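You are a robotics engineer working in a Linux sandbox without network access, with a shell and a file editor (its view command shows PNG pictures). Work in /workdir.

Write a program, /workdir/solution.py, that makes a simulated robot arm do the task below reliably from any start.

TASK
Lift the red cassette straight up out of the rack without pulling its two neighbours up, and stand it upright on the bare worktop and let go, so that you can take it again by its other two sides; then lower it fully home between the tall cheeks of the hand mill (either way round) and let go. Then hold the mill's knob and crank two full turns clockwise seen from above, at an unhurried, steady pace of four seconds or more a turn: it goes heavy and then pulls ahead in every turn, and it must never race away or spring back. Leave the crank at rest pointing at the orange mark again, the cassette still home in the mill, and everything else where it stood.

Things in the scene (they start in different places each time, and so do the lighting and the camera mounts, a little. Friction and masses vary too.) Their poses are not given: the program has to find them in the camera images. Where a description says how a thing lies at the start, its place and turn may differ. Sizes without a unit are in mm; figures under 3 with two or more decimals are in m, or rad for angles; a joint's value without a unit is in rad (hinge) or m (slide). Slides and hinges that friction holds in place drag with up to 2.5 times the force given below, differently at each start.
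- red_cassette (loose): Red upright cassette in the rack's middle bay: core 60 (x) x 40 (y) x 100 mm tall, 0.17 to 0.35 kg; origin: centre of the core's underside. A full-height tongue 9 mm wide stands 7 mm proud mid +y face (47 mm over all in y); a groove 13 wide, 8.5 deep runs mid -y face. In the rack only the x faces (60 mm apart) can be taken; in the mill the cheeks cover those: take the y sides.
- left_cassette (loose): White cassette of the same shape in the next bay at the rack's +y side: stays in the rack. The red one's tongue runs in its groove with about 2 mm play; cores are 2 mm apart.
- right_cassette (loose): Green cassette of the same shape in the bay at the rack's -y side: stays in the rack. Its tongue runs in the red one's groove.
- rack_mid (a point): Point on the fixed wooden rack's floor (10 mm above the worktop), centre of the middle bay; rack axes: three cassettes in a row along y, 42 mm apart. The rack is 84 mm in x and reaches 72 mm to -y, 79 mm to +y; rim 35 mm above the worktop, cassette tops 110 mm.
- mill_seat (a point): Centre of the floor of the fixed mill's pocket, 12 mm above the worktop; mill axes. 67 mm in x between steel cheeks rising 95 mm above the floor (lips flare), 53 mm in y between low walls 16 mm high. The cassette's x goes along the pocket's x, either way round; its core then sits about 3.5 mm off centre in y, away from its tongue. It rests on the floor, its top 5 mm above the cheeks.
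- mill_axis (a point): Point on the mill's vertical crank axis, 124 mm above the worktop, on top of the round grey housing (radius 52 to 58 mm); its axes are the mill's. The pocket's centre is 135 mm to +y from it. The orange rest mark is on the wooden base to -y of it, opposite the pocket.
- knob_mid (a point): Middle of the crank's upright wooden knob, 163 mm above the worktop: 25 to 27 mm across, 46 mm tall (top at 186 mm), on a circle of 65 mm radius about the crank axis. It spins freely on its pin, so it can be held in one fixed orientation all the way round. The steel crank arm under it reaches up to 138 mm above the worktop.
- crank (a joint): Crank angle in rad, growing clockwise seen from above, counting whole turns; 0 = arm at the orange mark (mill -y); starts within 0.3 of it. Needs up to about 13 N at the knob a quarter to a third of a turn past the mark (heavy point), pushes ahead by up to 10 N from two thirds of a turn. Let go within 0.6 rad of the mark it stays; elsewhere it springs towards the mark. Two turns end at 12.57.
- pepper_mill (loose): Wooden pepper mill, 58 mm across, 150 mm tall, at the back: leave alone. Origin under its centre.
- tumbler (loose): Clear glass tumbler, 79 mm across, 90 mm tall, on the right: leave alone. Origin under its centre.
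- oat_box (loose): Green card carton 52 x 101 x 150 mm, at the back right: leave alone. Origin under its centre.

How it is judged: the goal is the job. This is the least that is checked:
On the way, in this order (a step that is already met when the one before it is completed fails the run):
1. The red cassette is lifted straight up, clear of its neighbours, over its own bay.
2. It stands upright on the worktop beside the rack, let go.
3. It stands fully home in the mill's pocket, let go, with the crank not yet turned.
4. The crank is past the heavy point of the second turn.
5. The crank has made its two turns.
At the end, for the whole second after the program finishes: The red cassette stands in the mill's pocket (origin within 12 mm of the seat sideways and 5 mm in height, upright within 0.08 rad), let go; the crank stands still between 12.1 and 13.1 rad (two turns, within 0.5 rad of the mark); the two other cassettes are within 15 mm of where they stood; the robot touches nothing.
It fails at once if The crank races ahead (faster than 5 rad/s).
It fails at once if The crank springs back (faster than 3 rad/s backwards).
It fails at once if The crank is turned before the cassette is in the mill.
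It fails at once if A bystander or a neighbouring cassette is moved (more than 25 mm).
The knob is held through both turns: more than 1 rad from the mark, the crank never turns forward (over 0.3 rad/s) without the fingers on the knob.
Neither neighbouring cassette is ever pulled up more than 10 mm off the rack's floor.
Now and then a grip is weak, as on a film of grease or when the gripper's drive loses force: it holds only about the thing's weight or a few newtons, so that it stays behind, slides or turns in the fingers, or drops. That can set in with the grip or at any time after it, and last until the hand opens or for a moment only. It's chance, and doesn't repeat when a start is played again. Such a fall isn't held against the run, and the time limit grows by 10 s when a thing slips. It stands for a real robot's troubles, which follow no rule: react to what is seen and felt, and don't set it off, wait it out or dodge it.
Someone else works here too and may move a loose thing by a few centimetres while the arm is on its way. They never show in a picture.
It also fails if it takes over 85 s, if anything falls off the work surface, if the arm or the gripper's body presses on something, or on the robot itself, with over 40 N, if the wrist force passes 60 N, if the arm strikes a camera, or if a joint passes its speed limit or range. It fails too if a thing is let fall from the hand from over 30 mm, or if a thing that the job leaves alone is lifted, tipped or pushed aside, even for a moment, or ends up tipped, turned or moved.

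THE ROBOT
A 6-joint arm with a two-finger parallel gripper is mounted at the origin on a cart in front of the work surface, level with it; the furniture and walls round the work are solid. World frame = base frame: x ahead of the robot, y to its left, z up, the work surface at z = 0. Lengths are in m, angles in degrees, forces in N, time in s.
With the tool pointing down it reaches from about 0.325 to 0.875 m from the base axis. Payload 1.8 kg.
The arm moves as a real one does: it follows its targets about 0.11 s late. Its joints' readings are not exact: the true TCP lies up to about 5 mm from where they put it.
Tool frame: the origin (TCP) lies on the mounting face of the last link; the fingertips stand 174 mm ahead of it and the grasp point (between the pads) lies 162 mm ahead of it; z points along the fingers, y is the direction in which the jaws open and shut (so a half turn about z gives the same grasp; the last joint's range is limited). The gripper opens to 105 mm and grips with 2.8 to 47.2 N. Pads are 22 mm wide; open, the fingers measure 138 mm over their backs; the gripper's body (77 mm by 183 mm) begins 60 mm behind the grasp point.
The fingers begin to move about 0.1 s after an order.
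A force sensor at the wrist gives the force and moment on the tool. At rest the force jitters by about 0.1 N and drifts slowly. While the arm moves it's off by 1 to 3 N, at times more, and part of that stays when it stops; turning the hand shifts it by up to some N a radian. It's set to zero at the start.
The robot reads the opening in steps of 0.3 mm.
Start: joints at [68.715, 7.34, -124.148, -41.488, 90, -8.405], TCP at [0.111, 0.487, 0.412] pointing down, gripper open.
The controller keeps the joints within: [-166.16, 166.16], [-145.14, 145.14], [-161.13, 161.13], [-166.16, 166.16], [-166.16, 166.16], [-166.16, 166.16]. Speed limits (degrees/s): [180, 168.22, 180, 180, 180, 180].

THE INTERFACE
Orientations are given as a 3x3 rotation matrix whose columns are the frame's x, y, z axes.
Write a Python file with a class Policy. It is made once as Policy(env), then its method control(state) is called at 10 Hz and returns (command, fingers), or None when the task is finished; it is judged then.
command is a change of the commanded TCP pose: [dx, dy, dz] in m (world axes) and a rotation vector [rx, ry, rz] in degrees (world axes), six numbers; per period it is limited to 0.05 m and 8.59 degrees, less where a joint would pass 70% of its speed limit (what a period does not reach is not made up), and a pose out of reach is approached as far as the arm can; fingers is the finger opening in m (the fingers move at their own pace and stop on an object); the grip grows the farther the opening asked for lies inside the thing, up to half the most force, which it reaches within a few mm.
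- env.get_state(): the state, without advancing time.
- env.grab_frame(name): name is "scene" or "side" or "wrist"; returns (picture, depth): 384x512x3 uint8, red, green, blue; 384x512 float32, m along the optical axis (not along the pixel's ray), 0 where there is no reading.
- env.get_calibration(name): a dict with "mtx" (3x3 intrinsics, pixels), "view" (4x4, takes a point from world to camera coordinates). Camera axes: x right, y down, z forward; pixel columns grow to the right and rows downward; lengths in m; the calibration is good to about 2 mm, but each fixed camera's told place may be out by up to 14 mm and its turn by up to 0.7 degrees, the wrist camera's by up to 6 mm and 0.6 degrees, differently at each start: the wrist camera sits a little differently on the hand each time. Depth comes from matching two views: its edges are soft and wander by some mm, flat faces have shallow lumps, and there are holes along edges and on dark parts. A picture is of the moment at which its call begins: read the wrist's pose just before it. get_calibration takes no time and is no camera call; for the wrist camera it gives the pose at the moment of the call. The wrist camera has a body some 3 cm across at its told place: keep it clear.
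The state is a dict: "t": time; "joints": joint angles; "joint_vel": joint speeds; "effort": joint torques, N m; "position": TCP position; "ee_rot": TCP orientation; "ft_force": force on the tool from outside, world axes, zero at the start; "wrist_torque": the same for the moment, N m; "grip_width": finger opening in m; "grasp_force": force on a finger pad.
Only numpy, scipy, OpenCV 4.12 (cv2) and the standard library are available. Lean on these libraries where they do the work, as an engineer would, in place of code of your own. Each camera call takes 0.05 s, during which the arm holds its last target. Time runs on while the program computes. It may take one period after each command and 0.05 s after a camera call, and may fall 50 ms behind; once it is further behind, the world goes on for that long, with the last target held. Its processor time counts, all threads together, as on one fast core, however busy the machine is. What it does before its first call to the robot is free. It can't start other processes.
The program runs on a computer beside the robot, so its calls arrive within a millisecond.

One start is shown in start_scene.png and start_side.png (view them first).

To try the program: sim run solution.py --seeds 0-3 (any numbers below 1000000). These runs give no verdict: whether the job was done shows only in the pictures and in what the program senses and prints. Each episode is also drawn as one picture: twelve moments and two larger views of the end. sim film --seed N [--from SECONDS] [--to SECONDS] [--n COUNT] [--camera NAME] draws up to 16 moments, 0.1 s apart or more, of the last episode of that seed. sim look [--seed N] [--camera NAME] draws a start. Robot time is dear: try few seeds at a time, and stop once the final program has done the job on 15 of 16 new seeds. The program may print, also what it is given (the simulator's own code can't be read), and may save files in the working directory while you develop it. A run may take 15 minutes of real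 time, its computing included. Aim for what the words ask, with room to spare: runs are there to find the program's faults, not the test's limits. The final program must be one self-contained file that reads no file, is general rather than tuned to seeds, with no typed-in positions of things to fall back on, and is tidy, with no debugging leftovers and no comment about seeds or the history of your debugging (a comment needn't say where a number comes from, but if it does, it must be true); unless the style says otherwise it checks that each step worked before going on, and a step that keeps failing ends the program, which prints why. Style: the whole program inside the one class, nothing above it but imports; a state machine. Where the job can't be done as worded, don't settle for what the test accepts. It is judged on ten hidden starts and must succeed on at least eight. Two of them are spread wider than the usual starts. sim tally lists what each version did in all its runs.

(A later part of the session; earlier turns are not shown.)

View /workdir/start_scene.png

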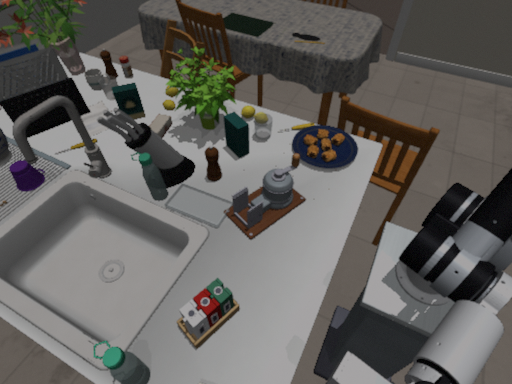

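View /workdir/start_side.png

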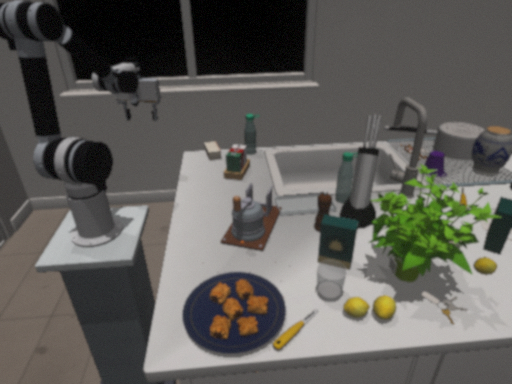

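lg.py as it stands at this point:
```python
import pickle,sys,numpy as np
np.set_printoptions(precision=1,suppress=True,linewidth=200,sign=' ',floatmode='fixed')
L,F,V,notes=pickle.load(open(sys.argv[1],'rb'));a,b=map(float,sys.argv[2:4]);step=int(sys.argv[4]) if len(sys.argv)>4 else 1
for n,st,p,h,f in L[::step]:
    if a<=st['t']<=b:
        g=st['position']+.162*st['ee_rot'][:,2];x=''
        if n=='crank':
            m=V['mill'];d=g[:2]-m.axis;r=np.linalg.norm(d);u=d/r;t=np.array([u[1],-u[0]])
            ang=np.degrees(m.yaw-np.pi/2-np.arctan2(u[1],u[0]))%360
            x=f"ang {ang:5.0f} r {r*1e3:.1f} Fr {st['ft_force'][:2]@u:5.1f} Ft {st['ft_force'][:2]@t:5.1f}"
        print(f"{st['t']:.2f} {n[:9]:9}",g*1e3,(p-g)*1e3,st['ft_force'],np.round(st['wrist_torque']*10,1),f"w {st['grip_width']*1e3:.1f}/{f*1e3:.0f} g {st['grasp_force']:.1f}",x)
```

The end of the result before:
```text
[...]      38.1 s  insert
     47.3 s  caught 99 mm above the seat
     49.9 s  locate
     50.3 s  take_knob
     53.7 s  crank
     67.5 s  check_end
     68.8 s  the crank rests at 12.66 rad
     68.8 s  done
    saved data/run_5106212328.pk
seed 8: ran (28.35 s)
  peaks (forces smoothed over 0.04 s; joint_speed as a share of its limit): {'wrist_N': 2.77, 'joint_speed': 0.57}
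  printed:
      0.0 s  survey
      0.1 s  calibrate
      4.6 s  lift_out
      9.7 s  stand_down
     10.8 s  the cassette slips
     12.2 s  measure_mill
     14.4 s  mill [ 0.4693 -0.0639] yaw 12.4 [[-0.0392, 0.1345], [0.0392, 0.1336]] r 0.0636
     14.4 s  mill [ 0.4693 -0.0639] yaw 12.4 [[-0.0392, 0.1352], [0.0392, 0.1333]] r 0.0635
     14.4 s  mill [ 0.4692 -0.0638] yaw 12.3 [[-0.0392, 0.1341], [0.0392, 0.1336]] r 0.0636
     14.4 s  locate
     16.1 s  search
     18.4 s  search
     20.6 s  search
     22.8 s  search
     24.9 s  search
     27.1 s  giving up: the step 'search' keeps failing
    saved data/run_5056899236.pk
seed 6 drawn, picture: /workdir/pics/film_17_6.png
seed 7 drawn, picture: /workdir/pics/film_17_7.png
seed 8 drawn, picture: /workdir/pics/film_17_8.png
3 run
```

```bash
cd /workdir; sim film --seed 8 --from 10.3 --to 11.8 --n 16; sim film --seed 7 --from 18 --to 50 --n 16; python3 lg.py data/run_5106212328.pk 39.5 48 2
```

View /workdir/pics/film_17_8.png

```text
picture: /workdir/pics/part_0_8.png
picture: /workdir/pics/part_1_7.png
39.50 insert    [ 556.0   76.2  218.1] [ 7.1 -0.1 -7.4] [-0.1 -0.3 -2.1] [-0.2  0.6 -0.1] w 43.8/35 g 22.4 
39.70 insert    [ 556.1   76.3  217.1] [ 7.0 -0.2 -6.4] [-0.3 -0.6 -1.9] [-0.1  0.4 -0.1] w 43.8/35 g 22.4 
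39.90 insert    [ 555.9   76.3  214.9] [  7.2  -0.2 -10.2] [-0.3 -0.5 -1.6] [-0.2  0.4 -0.0] w 43.8/35 g 22.4 
40.10 insert    [ 559.0   76.4  207.7] [  4.1  -0.3 -14.9] [-0.0 -0.5 -1.5] [-0.1  0.3  0.0] w 43.8/35 g 22.4 
40.30 insert    [ 557.1   75.6  193.2] [  6.0   0.5 -12.3] [ 0.1  0.1  5.8] [ 0.5 -1.1 -0.0] w 43.8/35 g 22.5 
40.50 insert    [ 556.0   75.4  192.8] [ 7.1  0.7  2.4] [ 0.7 -1.4 -0.8] [-1.4 -1.7  0.1] w 43.8/35 g 22.4 
40.70 insert    [ 553.8   75.5  195.8] [ 9.3  0.6 -0.5] [-0.2 -0.4 -2.0] [-0.2  0.5 -0.0] w 43.4/35 g 22.4 
40.90 insert    [ 555.5   75.5  198.8] [ 7.6  0.6 -4.8] [-0.1 -0.3 -2.2] [-0.2  0.4  0.1] w 43.4/35 g 22.4 
41.10 insert    [ 555.6   75.5  198.9] [ 7.5  0.6 -6.5] [-0.1 -0.4 -2.1] [-0.1  0.4 -0.0] w 43.4/35 g 22.4 
41.30 insert    [ 556.3   75.5  199.6] [ 6.8  0.6 -8.9] [-0.2 -0.2 -1.5] [-0.1  0.4 -0.0] w 43.4/35 g 22.4 
41.50 insert    [ 557.7   75.5  199.3] [  5.4   0.6 -10.2] [-0.2 -0.3 -2.0] [-0.2  0.5 -0.0] w 43.4/35 g 22.4 
41.70 insert    [ 558.4   75.5  196.5] [ 4.7  0.6 -9.0] [-0.0 -0.3 -2.3] [-0.2  0.4 -0.1] w 43.4/35 g 22.4 
41.90 insert    [ 557.2   75.5  193.5] [ 5.9  0.6 -7.3] [ 0.0 -0.4 -1.3] [-0.2  0.3  0.0] w 43.4/35 g 22.4 
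42.10 insert    [ 558.1   75.5  192.8] [  5.0   0.6 -12.5] [ 0.7  0.2  7.8] [-0.1  0.3 -0.0] w 43.4/35 g 22.3 
42.30 insert    [ 555.8   75.5  192.9] [ 7.3  0.6  1.9] [ 1.1 -0.8  1.6] [-2.0 -2.8  0.1] w 43.4/35 g 22.5 
42.50 insert    [ 553.5   75.5  195.2] [ 9.6  0.6 -0.3] [-0.3 -0.5 -2.3] [-0.3  0.5 -0.1] w 43.4/35 g 22.4 
42.70 insert    [ 555.4   75.5  198.3] [ 7.7  0.6 -4.6] [ 0.2 -0.2 -2.1] [-0.2  0.4  0.0] w 43.4/35 g 22.4 
42.90 insert    [ 555.5   75.5  198.4] [ 7.6  0.6 -6.4] [-0.3 -0.4 -2.2] [-0.3  0.5  0.0] w 43.4/35 g 22.4 
43.10 insert    [ 556.2   75.5  199.1] [ 6.9  0.6 -8.7] [-0.1 -0.5 -1.7] [-0.2  0.4  0.1] w 43.4/35 g 22.4 
43.30 insert    [ 557.6   75.5  198.9] [  5.5   0.6 -10.2] [-0.0 -0.6 -2.0] [-0.2  0.5 -0.1] w 43.4/35 g 22.4 
43.50 insert    [ 558.3   75.5  196.0] [ 4.8  0.6 -8.9] [-0.3 -0.7 -2.2] [-0.2  0.6 -0.0] w 43.4/35 g 22.4 
43.70 insert    [ 557.5   75.5  193.4] [ 5.6  0.6 -7.5] [ 0.3 -0.1 -0.3] [-0.1  0.1 -0.0] w 43.4/35 g 22.4 
43.90 insert    [ 558.4   75.5  192.8] [  4.7   0.6 -12.8] [ 1.0 -0.3  8.4] [-0.0 -0.1 -0.0] w 43.4/35 g 22.4 
44.10 insert    [ 555.9   75.5  192.9] [ 7.2  0.6  1.8] [ 1.3 -1.4  1.1] [-1.9 -2.4  0.0] w 43.4/35 g 22.5 
44.30 insert    [ 553.5   75.5  195.1] [ 9.6  0.6 -0.4] [-0.2 -0.6 -2.2] [-0.2  0.5 -0.0] w 43.4/35 g 22.4 
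44.50 insert    [ 555.4   75.5  198.1] [ 7.7  0.6 -4.6] [-0.2 -0.3 -1.9] [-0.2  0.2 -0.1] w 43.4/35 g 22.4 
44.70 insert    [ 555.5   75.5  198.3] [ 7.6  0.6 -6.4] [-0.1 -0.3 -2.2] [-0.1  0.4  0.1] w 43.4/35 g 22.4 
44.90 insert    [ 556.1   76.3  199.0] [ 7.0 -0.2 -8.7] [-0.3 -0.2 -1.9] [-0.2  0.3 -0.0] w 43.4/35 g 22.4 
45.10 insert    [ 557.5   76.4  198.8] [  5.6  -0.3 -10.2] [-0.2 -0.5 -2.2] [-0.2  0.5 -0.1] w 43.4/35 g 22.4 
45.30 insert    [ 558.2   76.4  195.9] [ 4.9 -0.3 -8.9] [-0.0 -0.3 -2.2] [-0.2  0.5 -0.1] w 43.4/35 g 22.4 
45.50 insert    [ 557.4   76.4  193.4] [ 5.7 -0.3 -7.6] [ 0.2 -0.5  0.1] [-0.2 -0.2  0.0] w 43.4/35 g 22.4 
45.70 insert    [ 558.3   76.4  192.8] [  4.8  -0.3 -12.9] [ 1.0 -0.4  9.2] [ 0.3 -0.1 -0.1] w 43.4/35 g 22.5 
45.90 insert    [ 555.9   76.4  193.1] [ 7.2 -0.3  1.7] [ 1.8 -1.3  2.2] [-2.1 -3.2  0.1] w 43.4/35 g 22.5 
46.10 insert    [ 553.3   76.4  195.0] [ 9.8 -0.3 -0.2] [-0.1 -0.1 -2.0] [-0.1  0.4 -0.1] w 43.4/35 g 22.4 
46.30 insert    [ 555.3   76.4  198.1] [ 7.8 -0.3 -4.6] [-0.0 -0.5 -2.1] [-0.2  0.4 -0.1] w 43.4/35 g 22.4 
46.50 insert    [ 555.4   76.4  198.2] [ 7.7 -0.3 -6.3] [-0.2 -0.3 -2.3] [-0.2  0.5 -0.0] w 43.4/35 g 22.4 
46.70 insert    [ 556.0   76.4  199.0] [ 7.0 -0.3 -8.7] [ 0.0 -0.5 -2.0] [-0.1  0.4 -0.0] w 43.4/35 g 22.4 
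46.90 insert    [ 557.5   76.4  198.8] [  5.6  -0.3 -10.2] [-0.5 -0.3 -2.2] [-0.2  0.5  0.0] w 43.4/35 g 22.4 
47.10 insert    [ 558.2   76.4  195.9] [ 4.9 -0.3 -8.9] [-0.2 -0.4 -2.2] [-0.2  0.5 -0.1] w 43.4/35 g 22.4 
47.30 insert    [ 557.4   76.4  193.4] [ 5.7 -0.3 -7.6] [ 0.2 -0.2  0.8] [-0.2 -0.1  0.2] w 43.4/35 g 22.5 
47.50 insert    [ 553.7   76.4  193.5] [ 9.4 -0.3  5.8] [ 0.1 -0.6 -3.4] [-0.2  0.9 -0.0] w 43.4/35 g 22.4 
47.70 insert    [ 555.5   76.4  203.7] [ 8.3  2.6 -4.3] [ 0.6 -0.4 -1.7] [-0.1  0.2 -0.1] w 43.4/35 g 22.4 
47.90 insert    [ 556.4   76.4  204.5] [  7.4   2.6 -11.1] [-0.3 -0.4 -2.0] [-0.2  0.6  0.0] w 43.4/35 g 22.4
```

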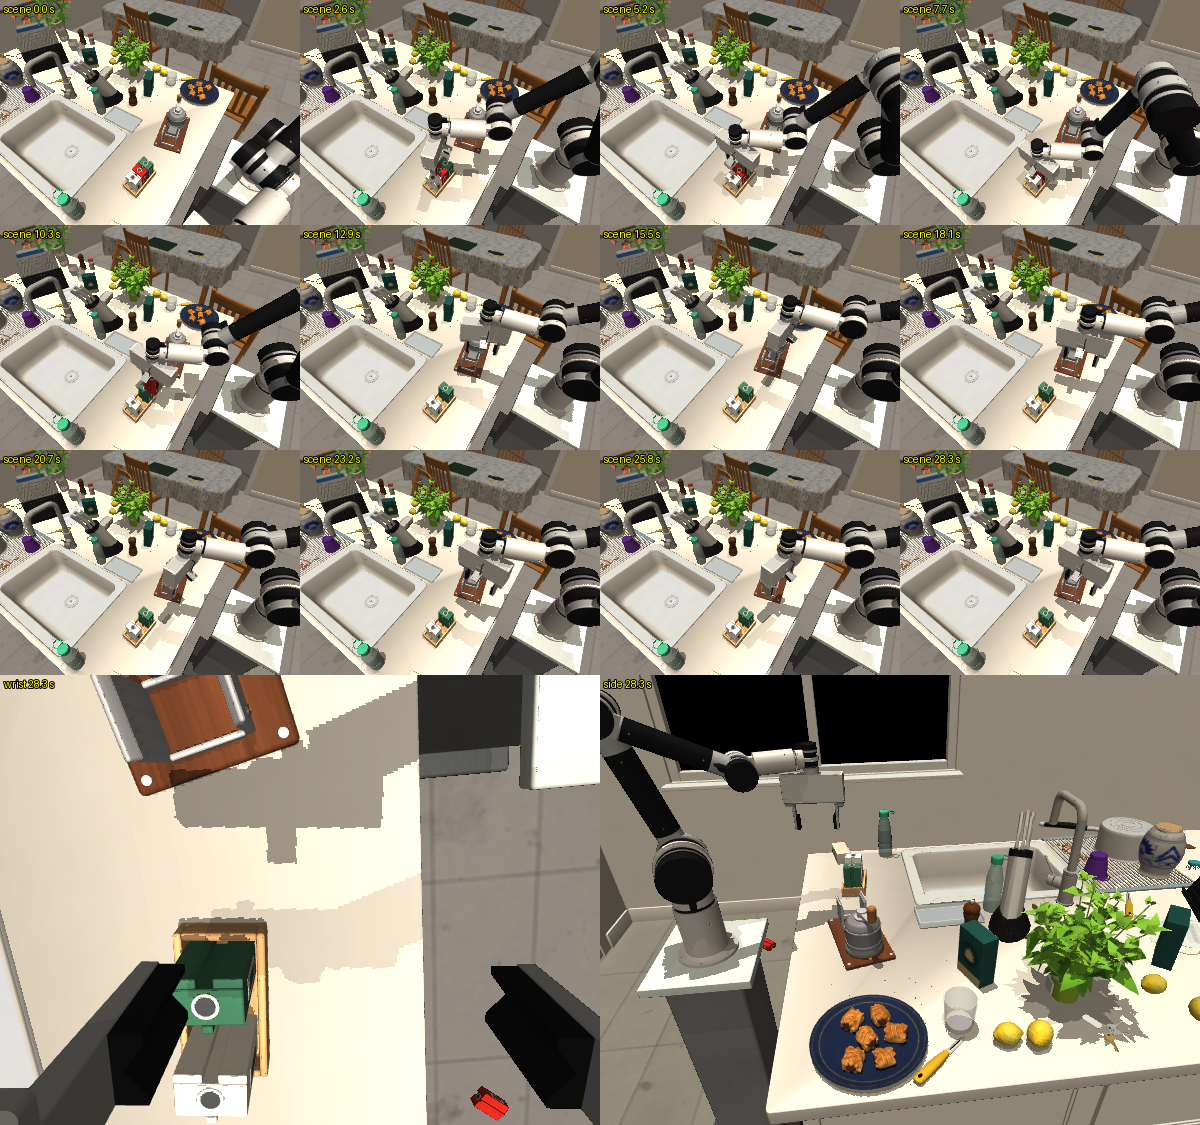

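View /workdir/pics/part_0_8.png

View /workdir/pics/part_1_7.png

```bash
cd /workdir; python3 - <<'E'
import pickle,numpy as np
np.set_printoptions(precision=0,suppress=True,linewidth=200)
L,F,V,_=pickle.load(open('data/run_5106212328.pk','rb'))
for n,st,p,h,f in L[::2]:
    if 18<st['t']<33.5: print(round(st['t'],1),st['joints'],st['joint_vel'],p*1e3,st['ft_force'],round(st['grip_width']*1e3))
L,F,V,_=pickle.load(open('data/run_5056899236.pk','rb'));print(V['spot']*1e3,V['rack']*1e3)
E
```

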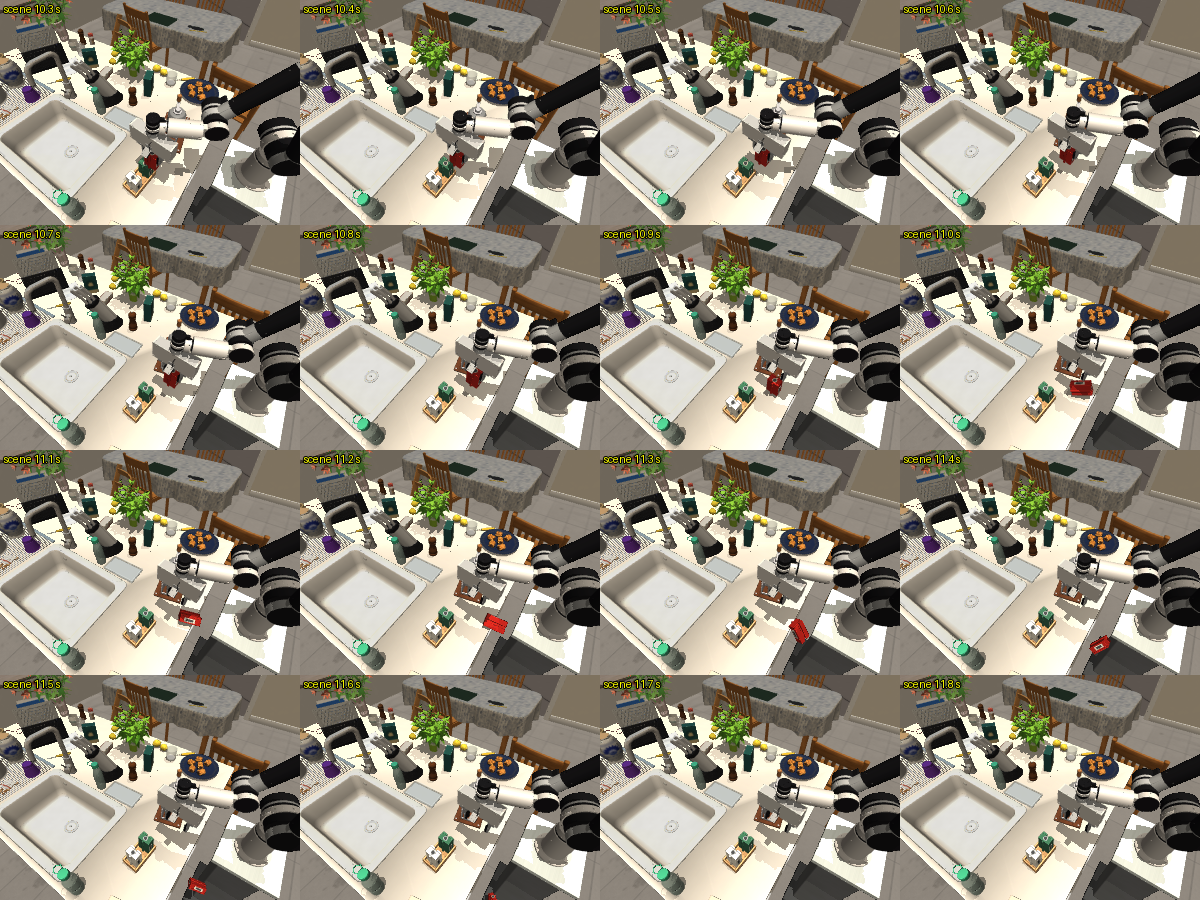

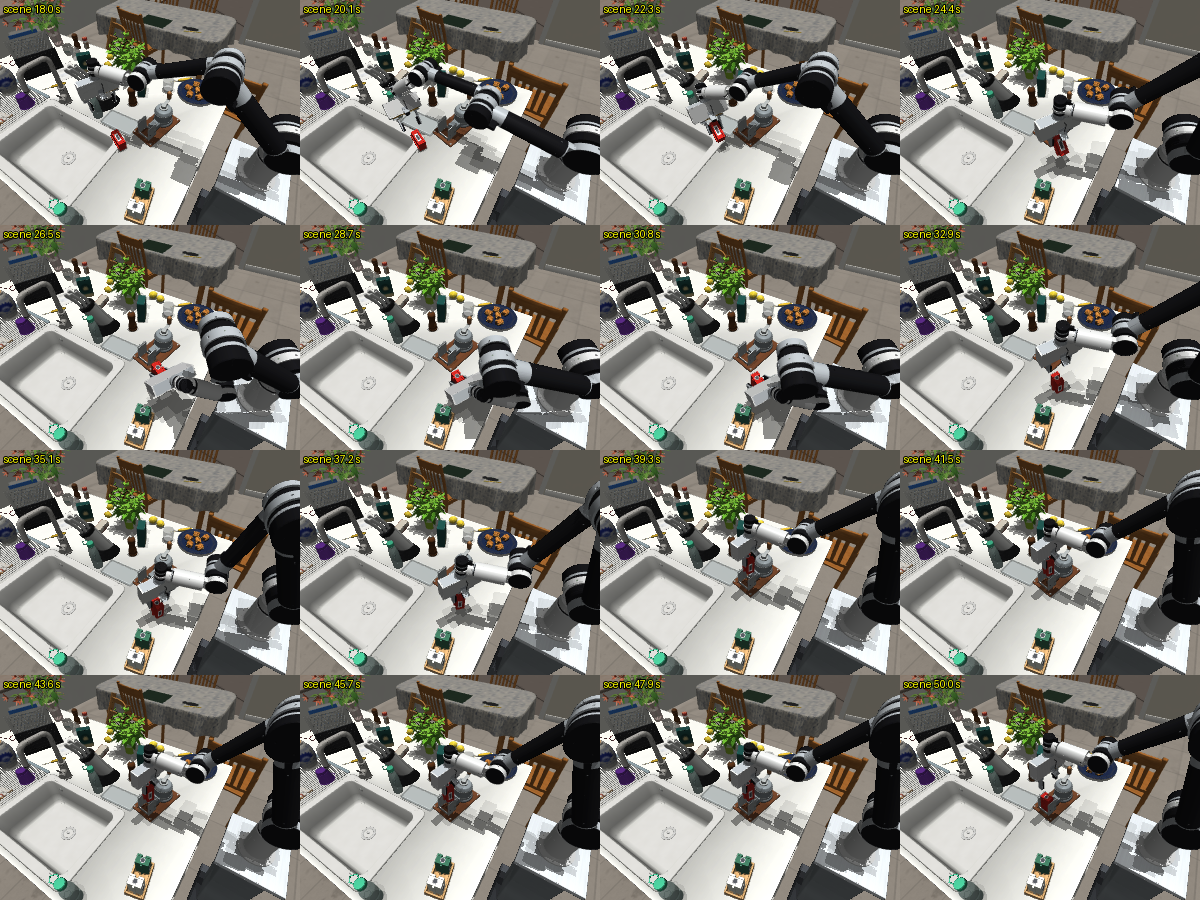

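```text
18.2 [  6.  46. -67. -23.  90.  32.] [ -0.  -5. -19.  -6.   0.   3.] [758. 165. 221.] [ 2. -0.  0.] 93
18.4 [  7.  44. -71. -25.  90.  33.] [  4. -12. -17.  -8.  -0.   3.] [743. 172. 221.] [-1. -0.  0.] 77
18.6 [  7.  43. -73. -25.  90.  33.] [ 0. -0.  0.  2.  7.  0.] [743. 172. 216.] [ 1. -0.  0.] 77
18.9 [  7.  44. -70. -20.  92.  33.] [-2. 14. 30. 44. 19. -6.] [743. 172. 197.] [1. 0. 2.] 77
19.1 [  6.  48. -62.  -9.  97.  31.] [ -6.  25.  45.  60.  22. -10.] [743. 172. 173.] [ 0. -1. -1.] 77
19.2 [  5.  54. -52.   3. 101.  29.] [ -5.  32.  59.  68.  20. -13.] [743. 172. 149.] [-0. -1.  0.] 77
19.4 [  4.  62. -38.  18. 105.  26.] [ -5.  47.  88.  84.  17. -15.] [743. 172. 125.] [-1. -1. -0.] 77
19.6 [  3.  73. -16.  36. 107.  23.] [ -3.  64. 124.  90.  11. -11.] [743. 172. 106.] [ 1. -0. -0.] 77
19.9 [  3.  82.  -1.  47. 109.  22.] [-1. 11. 15. 16.  3. -3.] [743. 172. 101.] [-0.  0. -2.] 77
20.1 [  3.  80.  -5.  45. 109.  22.] [  0. -24. -54. -31.   1.   0.] [740. 174.  97.] [ 0. -0. -0.] 77
20.2 [  3.  75. -17.  38. 109.  22.] [  0. -23. -56. -35.   1.  -0.] [731. 178.  86.] [0. 0. 0.] 77
20.4 [  3.  71. -26.  32. 109.  22.] [  0. -13. -39. -26.   1.   2.] [720. 183.  75.] [-0. -1. -0.] 77
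20.6 [  3.  69. -33.  27. 110.  22.] [  2.  -9. -31. -22.   1.   1.] [710. 188.  64.] [-0. -1. -0.] 77
20.9 [  4.  67. -39.  23. 110.  23.] [  2.  -7. -26. -19.   1.   2.] [700. 193.  53.] [ 0. -0.  0.] 77
21.1 [  4.  66. -43.  20. 110.  23.] [  2.  -4. -16. -13.   1.   1.] [693. 197.  45.] [-0. -1. -0.] 77
21.2 [  4.  66. -45.  18. 110.  23.] [ 1. -1. -3. -2.  0.  0.] [692. 197.  44.] [ 0. -0. -0.] 77
21.4 [  4.  66. -45.  18. 110.  23.] [ 0. -0.  0.  1. -5.  1.] [692. 197.  44.] [-0.  1.  2.] 47
21.6 [  4.  66. -45.  18. 110.  23.] [ 0. -2. -3. -4. -0.  1.] [692. 197.  45.] [-0. -1.  1.] 47
21.9 [  4.  64. -49.  15. 110.  24.] [  2. -20. -34. -35.  -8.   9.] [692. 197.  61.] [ 0. -1. -2.] 47
22.1 [  5.  58. -58.   5. 107.  26.] [  5. -37. -53. -58. -17.  15.] [692. 197.  92.] [ 0. -2. -2.] 47
22.2 [  6.  51. -68.  -7. 104.  29.] [  6. -31. -44. -55. -20.  14.] [692. 197. 124.] [ 0. -1. -2.] 47
22.4 [  7.  45. -76. -17.  99.  32.] [  6. -25. -36. -50. -22.  12.] [692. 197. 156.] [ 1. -1. -2.] 47
22.6 [  9.  41. -82. -27.  95.  34.] [  7. -20. -29. -45. -23.   9.] [692. 197. 186.] [ 1. -1. -2.] 47
22.9 [ 10.  38. -87. -34.  91.  36.] [  4. -10. -13. -23. -13.   4.] [692. 197. 202.] [-1.  1. -1.] 47
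23.1 [ 10.  37. -88. -36.  89.  36.] [ 0. -0. -4. -4. -2.  1.] [690. 197. 204.] [-0. -0. -2.] 47
23.2 [ 10.  36. -91. -38.  89.  37.] [  2. -14. -28. -14.  -0.   5.] [663. 198. 204.] [ 1. -0. -2.] 47
23.4 [ 11.  31. -99. -41.  89.  38.] [  5. -29. -51. -22.  -0.   9.] [610. 198. 204.] [ 1.  0. -3.] 47
23.6 [  12.   25. -109.  -46.   89.   40.] [  6. -29. -49. -20.  -0.  11.] [555. 199. 204.] [-1. -2. -1.] 47
23.9 [  14.   20. -119.  -50.   89.   42.] [  7. -29. -46. -17.  -0.  12.] [500. 200. 204.] [-1. -0. -2.] 47
24.1 [  15.   14. -127.  -52.   89.   45.] [  7. -24. -34. -11.  -0.  10.] [456. 201. 204.] [-0.  0. -3.] 47
24.2 [  16.   11. -131.  -54.   89.   46.] [ 2. -7. -9. -3. -0.  3.] [445. 201. 204.] [-1. -1. -2.] 47
24.4 [  16.   11. -132.  -55.   88.   46.] [  3.  -0.  -5. -14.  -8.   3.] [445. 201. 204.] [-0. -1. -2.] 47
24.6 [  18.   11. -134.  -61.   85.   48.] [ 11.   8. -17. -48. -27.   9.] [445. 201. 204.] [-0. -0. -2.] 47
24.9 [  21.   14. -138.  -73.   79.   50.] [ 16.  19. -19. -65. -36.   9.] [445. 201. 204.] [-1.  0. -2.] 47
25.1 [  24.   19. -142.  -86.   71.   51.] [ 16.  29. -15. -69. -39.   6.] [445. 201. 204.] [-1. -1. -3.] 47
25.2 [  27.   25. -144. -100.   63.   52.] [ 16.  39.  -9. -72. -41.   2.] [445. 201. 204.] [-0. -0. -1.] 47
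25.4 [  30.   34. -145. -114.   55.   52.] [ 12.  39.  -2. -57. -32.   0.] [445. 201. 204.] [ 0. -1. -2.] 47
25.6 [  31.   39. -145. -121.   51.   52.] [  3.  12.  -0. -16.  -9.  -2.] [445. 201. 204.] [-1. -1. -2.] 47
25.9 [  32.   40. -145. -123.   50.   52.] [ 0.  6. -0. -9. -1. -1.] [445. 201. 197.] [-0. -0. -2.] 47
26.1 [  32.   43. -145. -126.   50.   52.] [ -0.  24.   0. -20.  -0.   0.] [445. 201. 179.] [-0.  0. -2.] 47
26.2 [  32.   48. -145. -130.   50.   52.] [  0.  25.   4. -20.   0.   0.] [445. 201. 159.] [-1. -1. -2.] 47
26.4 [  32.   53. -144. -134.   50.   52.] [  0.  23.   5. -18.   0.  -0.] [445. 201. 139.] [-0. -0. -2.] 47
26.6 [  32.   58. -143. -137.   50.   52.] [ -0.  22.   7. -15.   0.   0.] [445. 201. 119.] [-0. -1. -1.] 47
26.9 [  32.   62. -141. -140.   50.   52.] [  0.  21.   8. -13.  -0.   0.] [445. 201.  99.] [-1.  0. -1.] 47
27.1 [  32.   66. -140. -142.   50.   52.] [-0. 15.  7. -7. -0.  0.] [445. 201.  85.] [-0. -1. -3.] 47
27.2 [  32.   67. -139. -143.   50.   51.] [-0.  1.  2. -1.  0. -0.] [445. 201.  84.] [-0. -0. -2.] 47
27.4 [  32.   67. -138. -143.   50.   51.] [ 0. -0.  1.  0. -0.  0.] [445. 201.  83.] [-0. -0. -2.] 47
27.6 [  32.   67. -138. -143.   50.   51.] [ 0.  2.  1. -1. -0.  0.] [445. 201.  82.] [-0. -0. -2.] 47
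27.9 [  32.   68. -138. -143.   50.   51.] [-0.  2.  1. -1.  0.  0.] [445. 201.  80.] [-0. -0. -2.] 47
28.1 [  32.   68. -138. -143.   50.   51.] [ 0.  2.  1. -1. -0. -0.] [445. 201.  78.] [-0. -0. -2.] 47
28.2 [  32.   69. -138. -144.   50.   51.] [ 0.  2.  1. -1.  0.  0.] [445. 201.  76.] [-0.  0. -2.] 47
28.4 [  32.   69. -138. -144.   50.   51.] [ 0.  2.  1. -1.  0. -0.] [445. 201.  74.] [-1. -0. -2.] 47
28.6 [  32.   69. -137. -144.   50.   51.] [-0.  2.  1. -1.  0. -0.] [445. 201.  73.] [-1. -0. -2.] 47
28.9 [  32.   70. -137. -144.   50.   51.] [-0.  2.  1. -1.  0. -0.] [445. 201.  71.] [-0. -0. -2.] 47
29.1 [  32.   70. -137. -144.   50.   51.] [ 0.  2.  1. -1. -0.  0.] [445. 201.  69.] [-0. -0. -2.] 47
29.2 [  32.   70. -137. -144.   50.   51.] [ 0.  2.  1. -1. -0.  0.] [445. 201.  67.] [-0. -0. -2.] 47
29.4 [  32.   71. -137. -145.   50.   51.] [-0.  2.  1. -1.  0.  0.] [445. 201.  66.] [-0.  0. -2.] 47
29.6 [  32.   71. -137. -145.   50.   51.] [ 0.  2.  1. -1. -0. -0.] [445. 201.  64.] [-1. -0. -2.] 47
29.9 [  32.   71. -136. -145.   50.   51.] [ 0.  2.  1. -1. -0. -0.] [445. 201.  62.] [-1. -0. -2.] 47
30.1 [  32.   72. -136. -145.   50.   51.] [-0.  2.  1. -1. -0.  0.] [445. 201.  60.] [-0. -0. -2.] 47
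30.2 [  32.   72. -136. -145.   50.   51.] [-0.  1.  0. -0.  0. -0.] [445. 201.  60.] [-0. -0. -2.] 47
30.4 [  32.   72. -136. -145.   50.   51.] [ 0. -0. -0. -0.  0. -0.] [445. 201.  60.] [-0. -0.  0.] 74
30.6 [  32.   72. -136. -145.   50.   51.] [ 0.  0. -0.  0. -0. -0.] [445. 201.  62.] [-0. -0.  0.] 77
30.9 [  32.   71. -137. -145.   50.   51.] [  0. -21. -12.  12.  -0.  -0.] [445. 201.  85.] [-0. -1. -1.] 77
31.1 [  32.   64. -140. -141.   50.   51.] [  0. -46. -18.  28.  -0.   0.] [445. 201. 129.] [ 1. -0. -0.] 77
31.2 [  32.   53. -143. -134.   50.   51.] [  0. -54. -12.  42.   0.  -0.] [445. 201. 175.] [-1. -0.  0.] 77
31.4 [  32.   43. -145. -125.   50.   51.] [ -0. -48.  -4.  41.  -0.   0.] [445. 201. 211.] [-1.  0.  0.] 77
31.6 [  32.   36. -145. -119.   50.   51.] [ -0. -14.  -1.  13.  -0.  -0.] [445. 201. 221.] [-0. -0.  1.] 77
31.9 [  32.   35. -145. -117.   51.   51.] [-0. -7. -1. 18. 10. -0.] [445. 201. 221.] [-1. -0. -1.] 77
32.0 [  30.   31. -145. -110.   55.   52.] [-11. -36.  -0.  58.  32.   2.] [445. 201. 221.] [-1.  0.  0.] 77
32.2 [  28.   23. -144.  -96.   62.   52.] [-16. -39.  11.  71.  40.  -0.] [445. 201. 221.] [-0. -0. -0.] 77
32.5 [  24.   16. -142.  -82.   70.   51.] [-16. -28.  16.  68.  39.  -6.] [445. 201. 221.] [-0. -0.  0.] 77
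32.6 [  21.   12. -138.  -69.   78.   50.] [-16. -18.  20.  64.  37.  -9.] [445. 201. 221.] [-0. -0.  1.] 77
32.9 [  18.    9. -134.  -57.   85.   48.] [-12.  -8.  18.  48.  27.  -9.] [445. 201. 221.] [-0. -1. -0.] 77
33.0 [  17.    8. -132.  -51.   88.   47.] [-4. -1.  6. 14.  8. -3.] [445. 201. 221.] [-1. -0. -0.] 77
33.2 [  16.    8. -131.  -50.   89.   46.] [-1. -1.  1.  1.  1. -0.] [445. 201. 221.] [-0. -0.  0.] 89
33.5 [  16.    8. -131.  -50.   89.   46.] [-0. -0.  1.  0.  0. -0.] [445. 201. 221.] [ 0. -0. -0.] 105
[351. 196.] [450. 334.]
```

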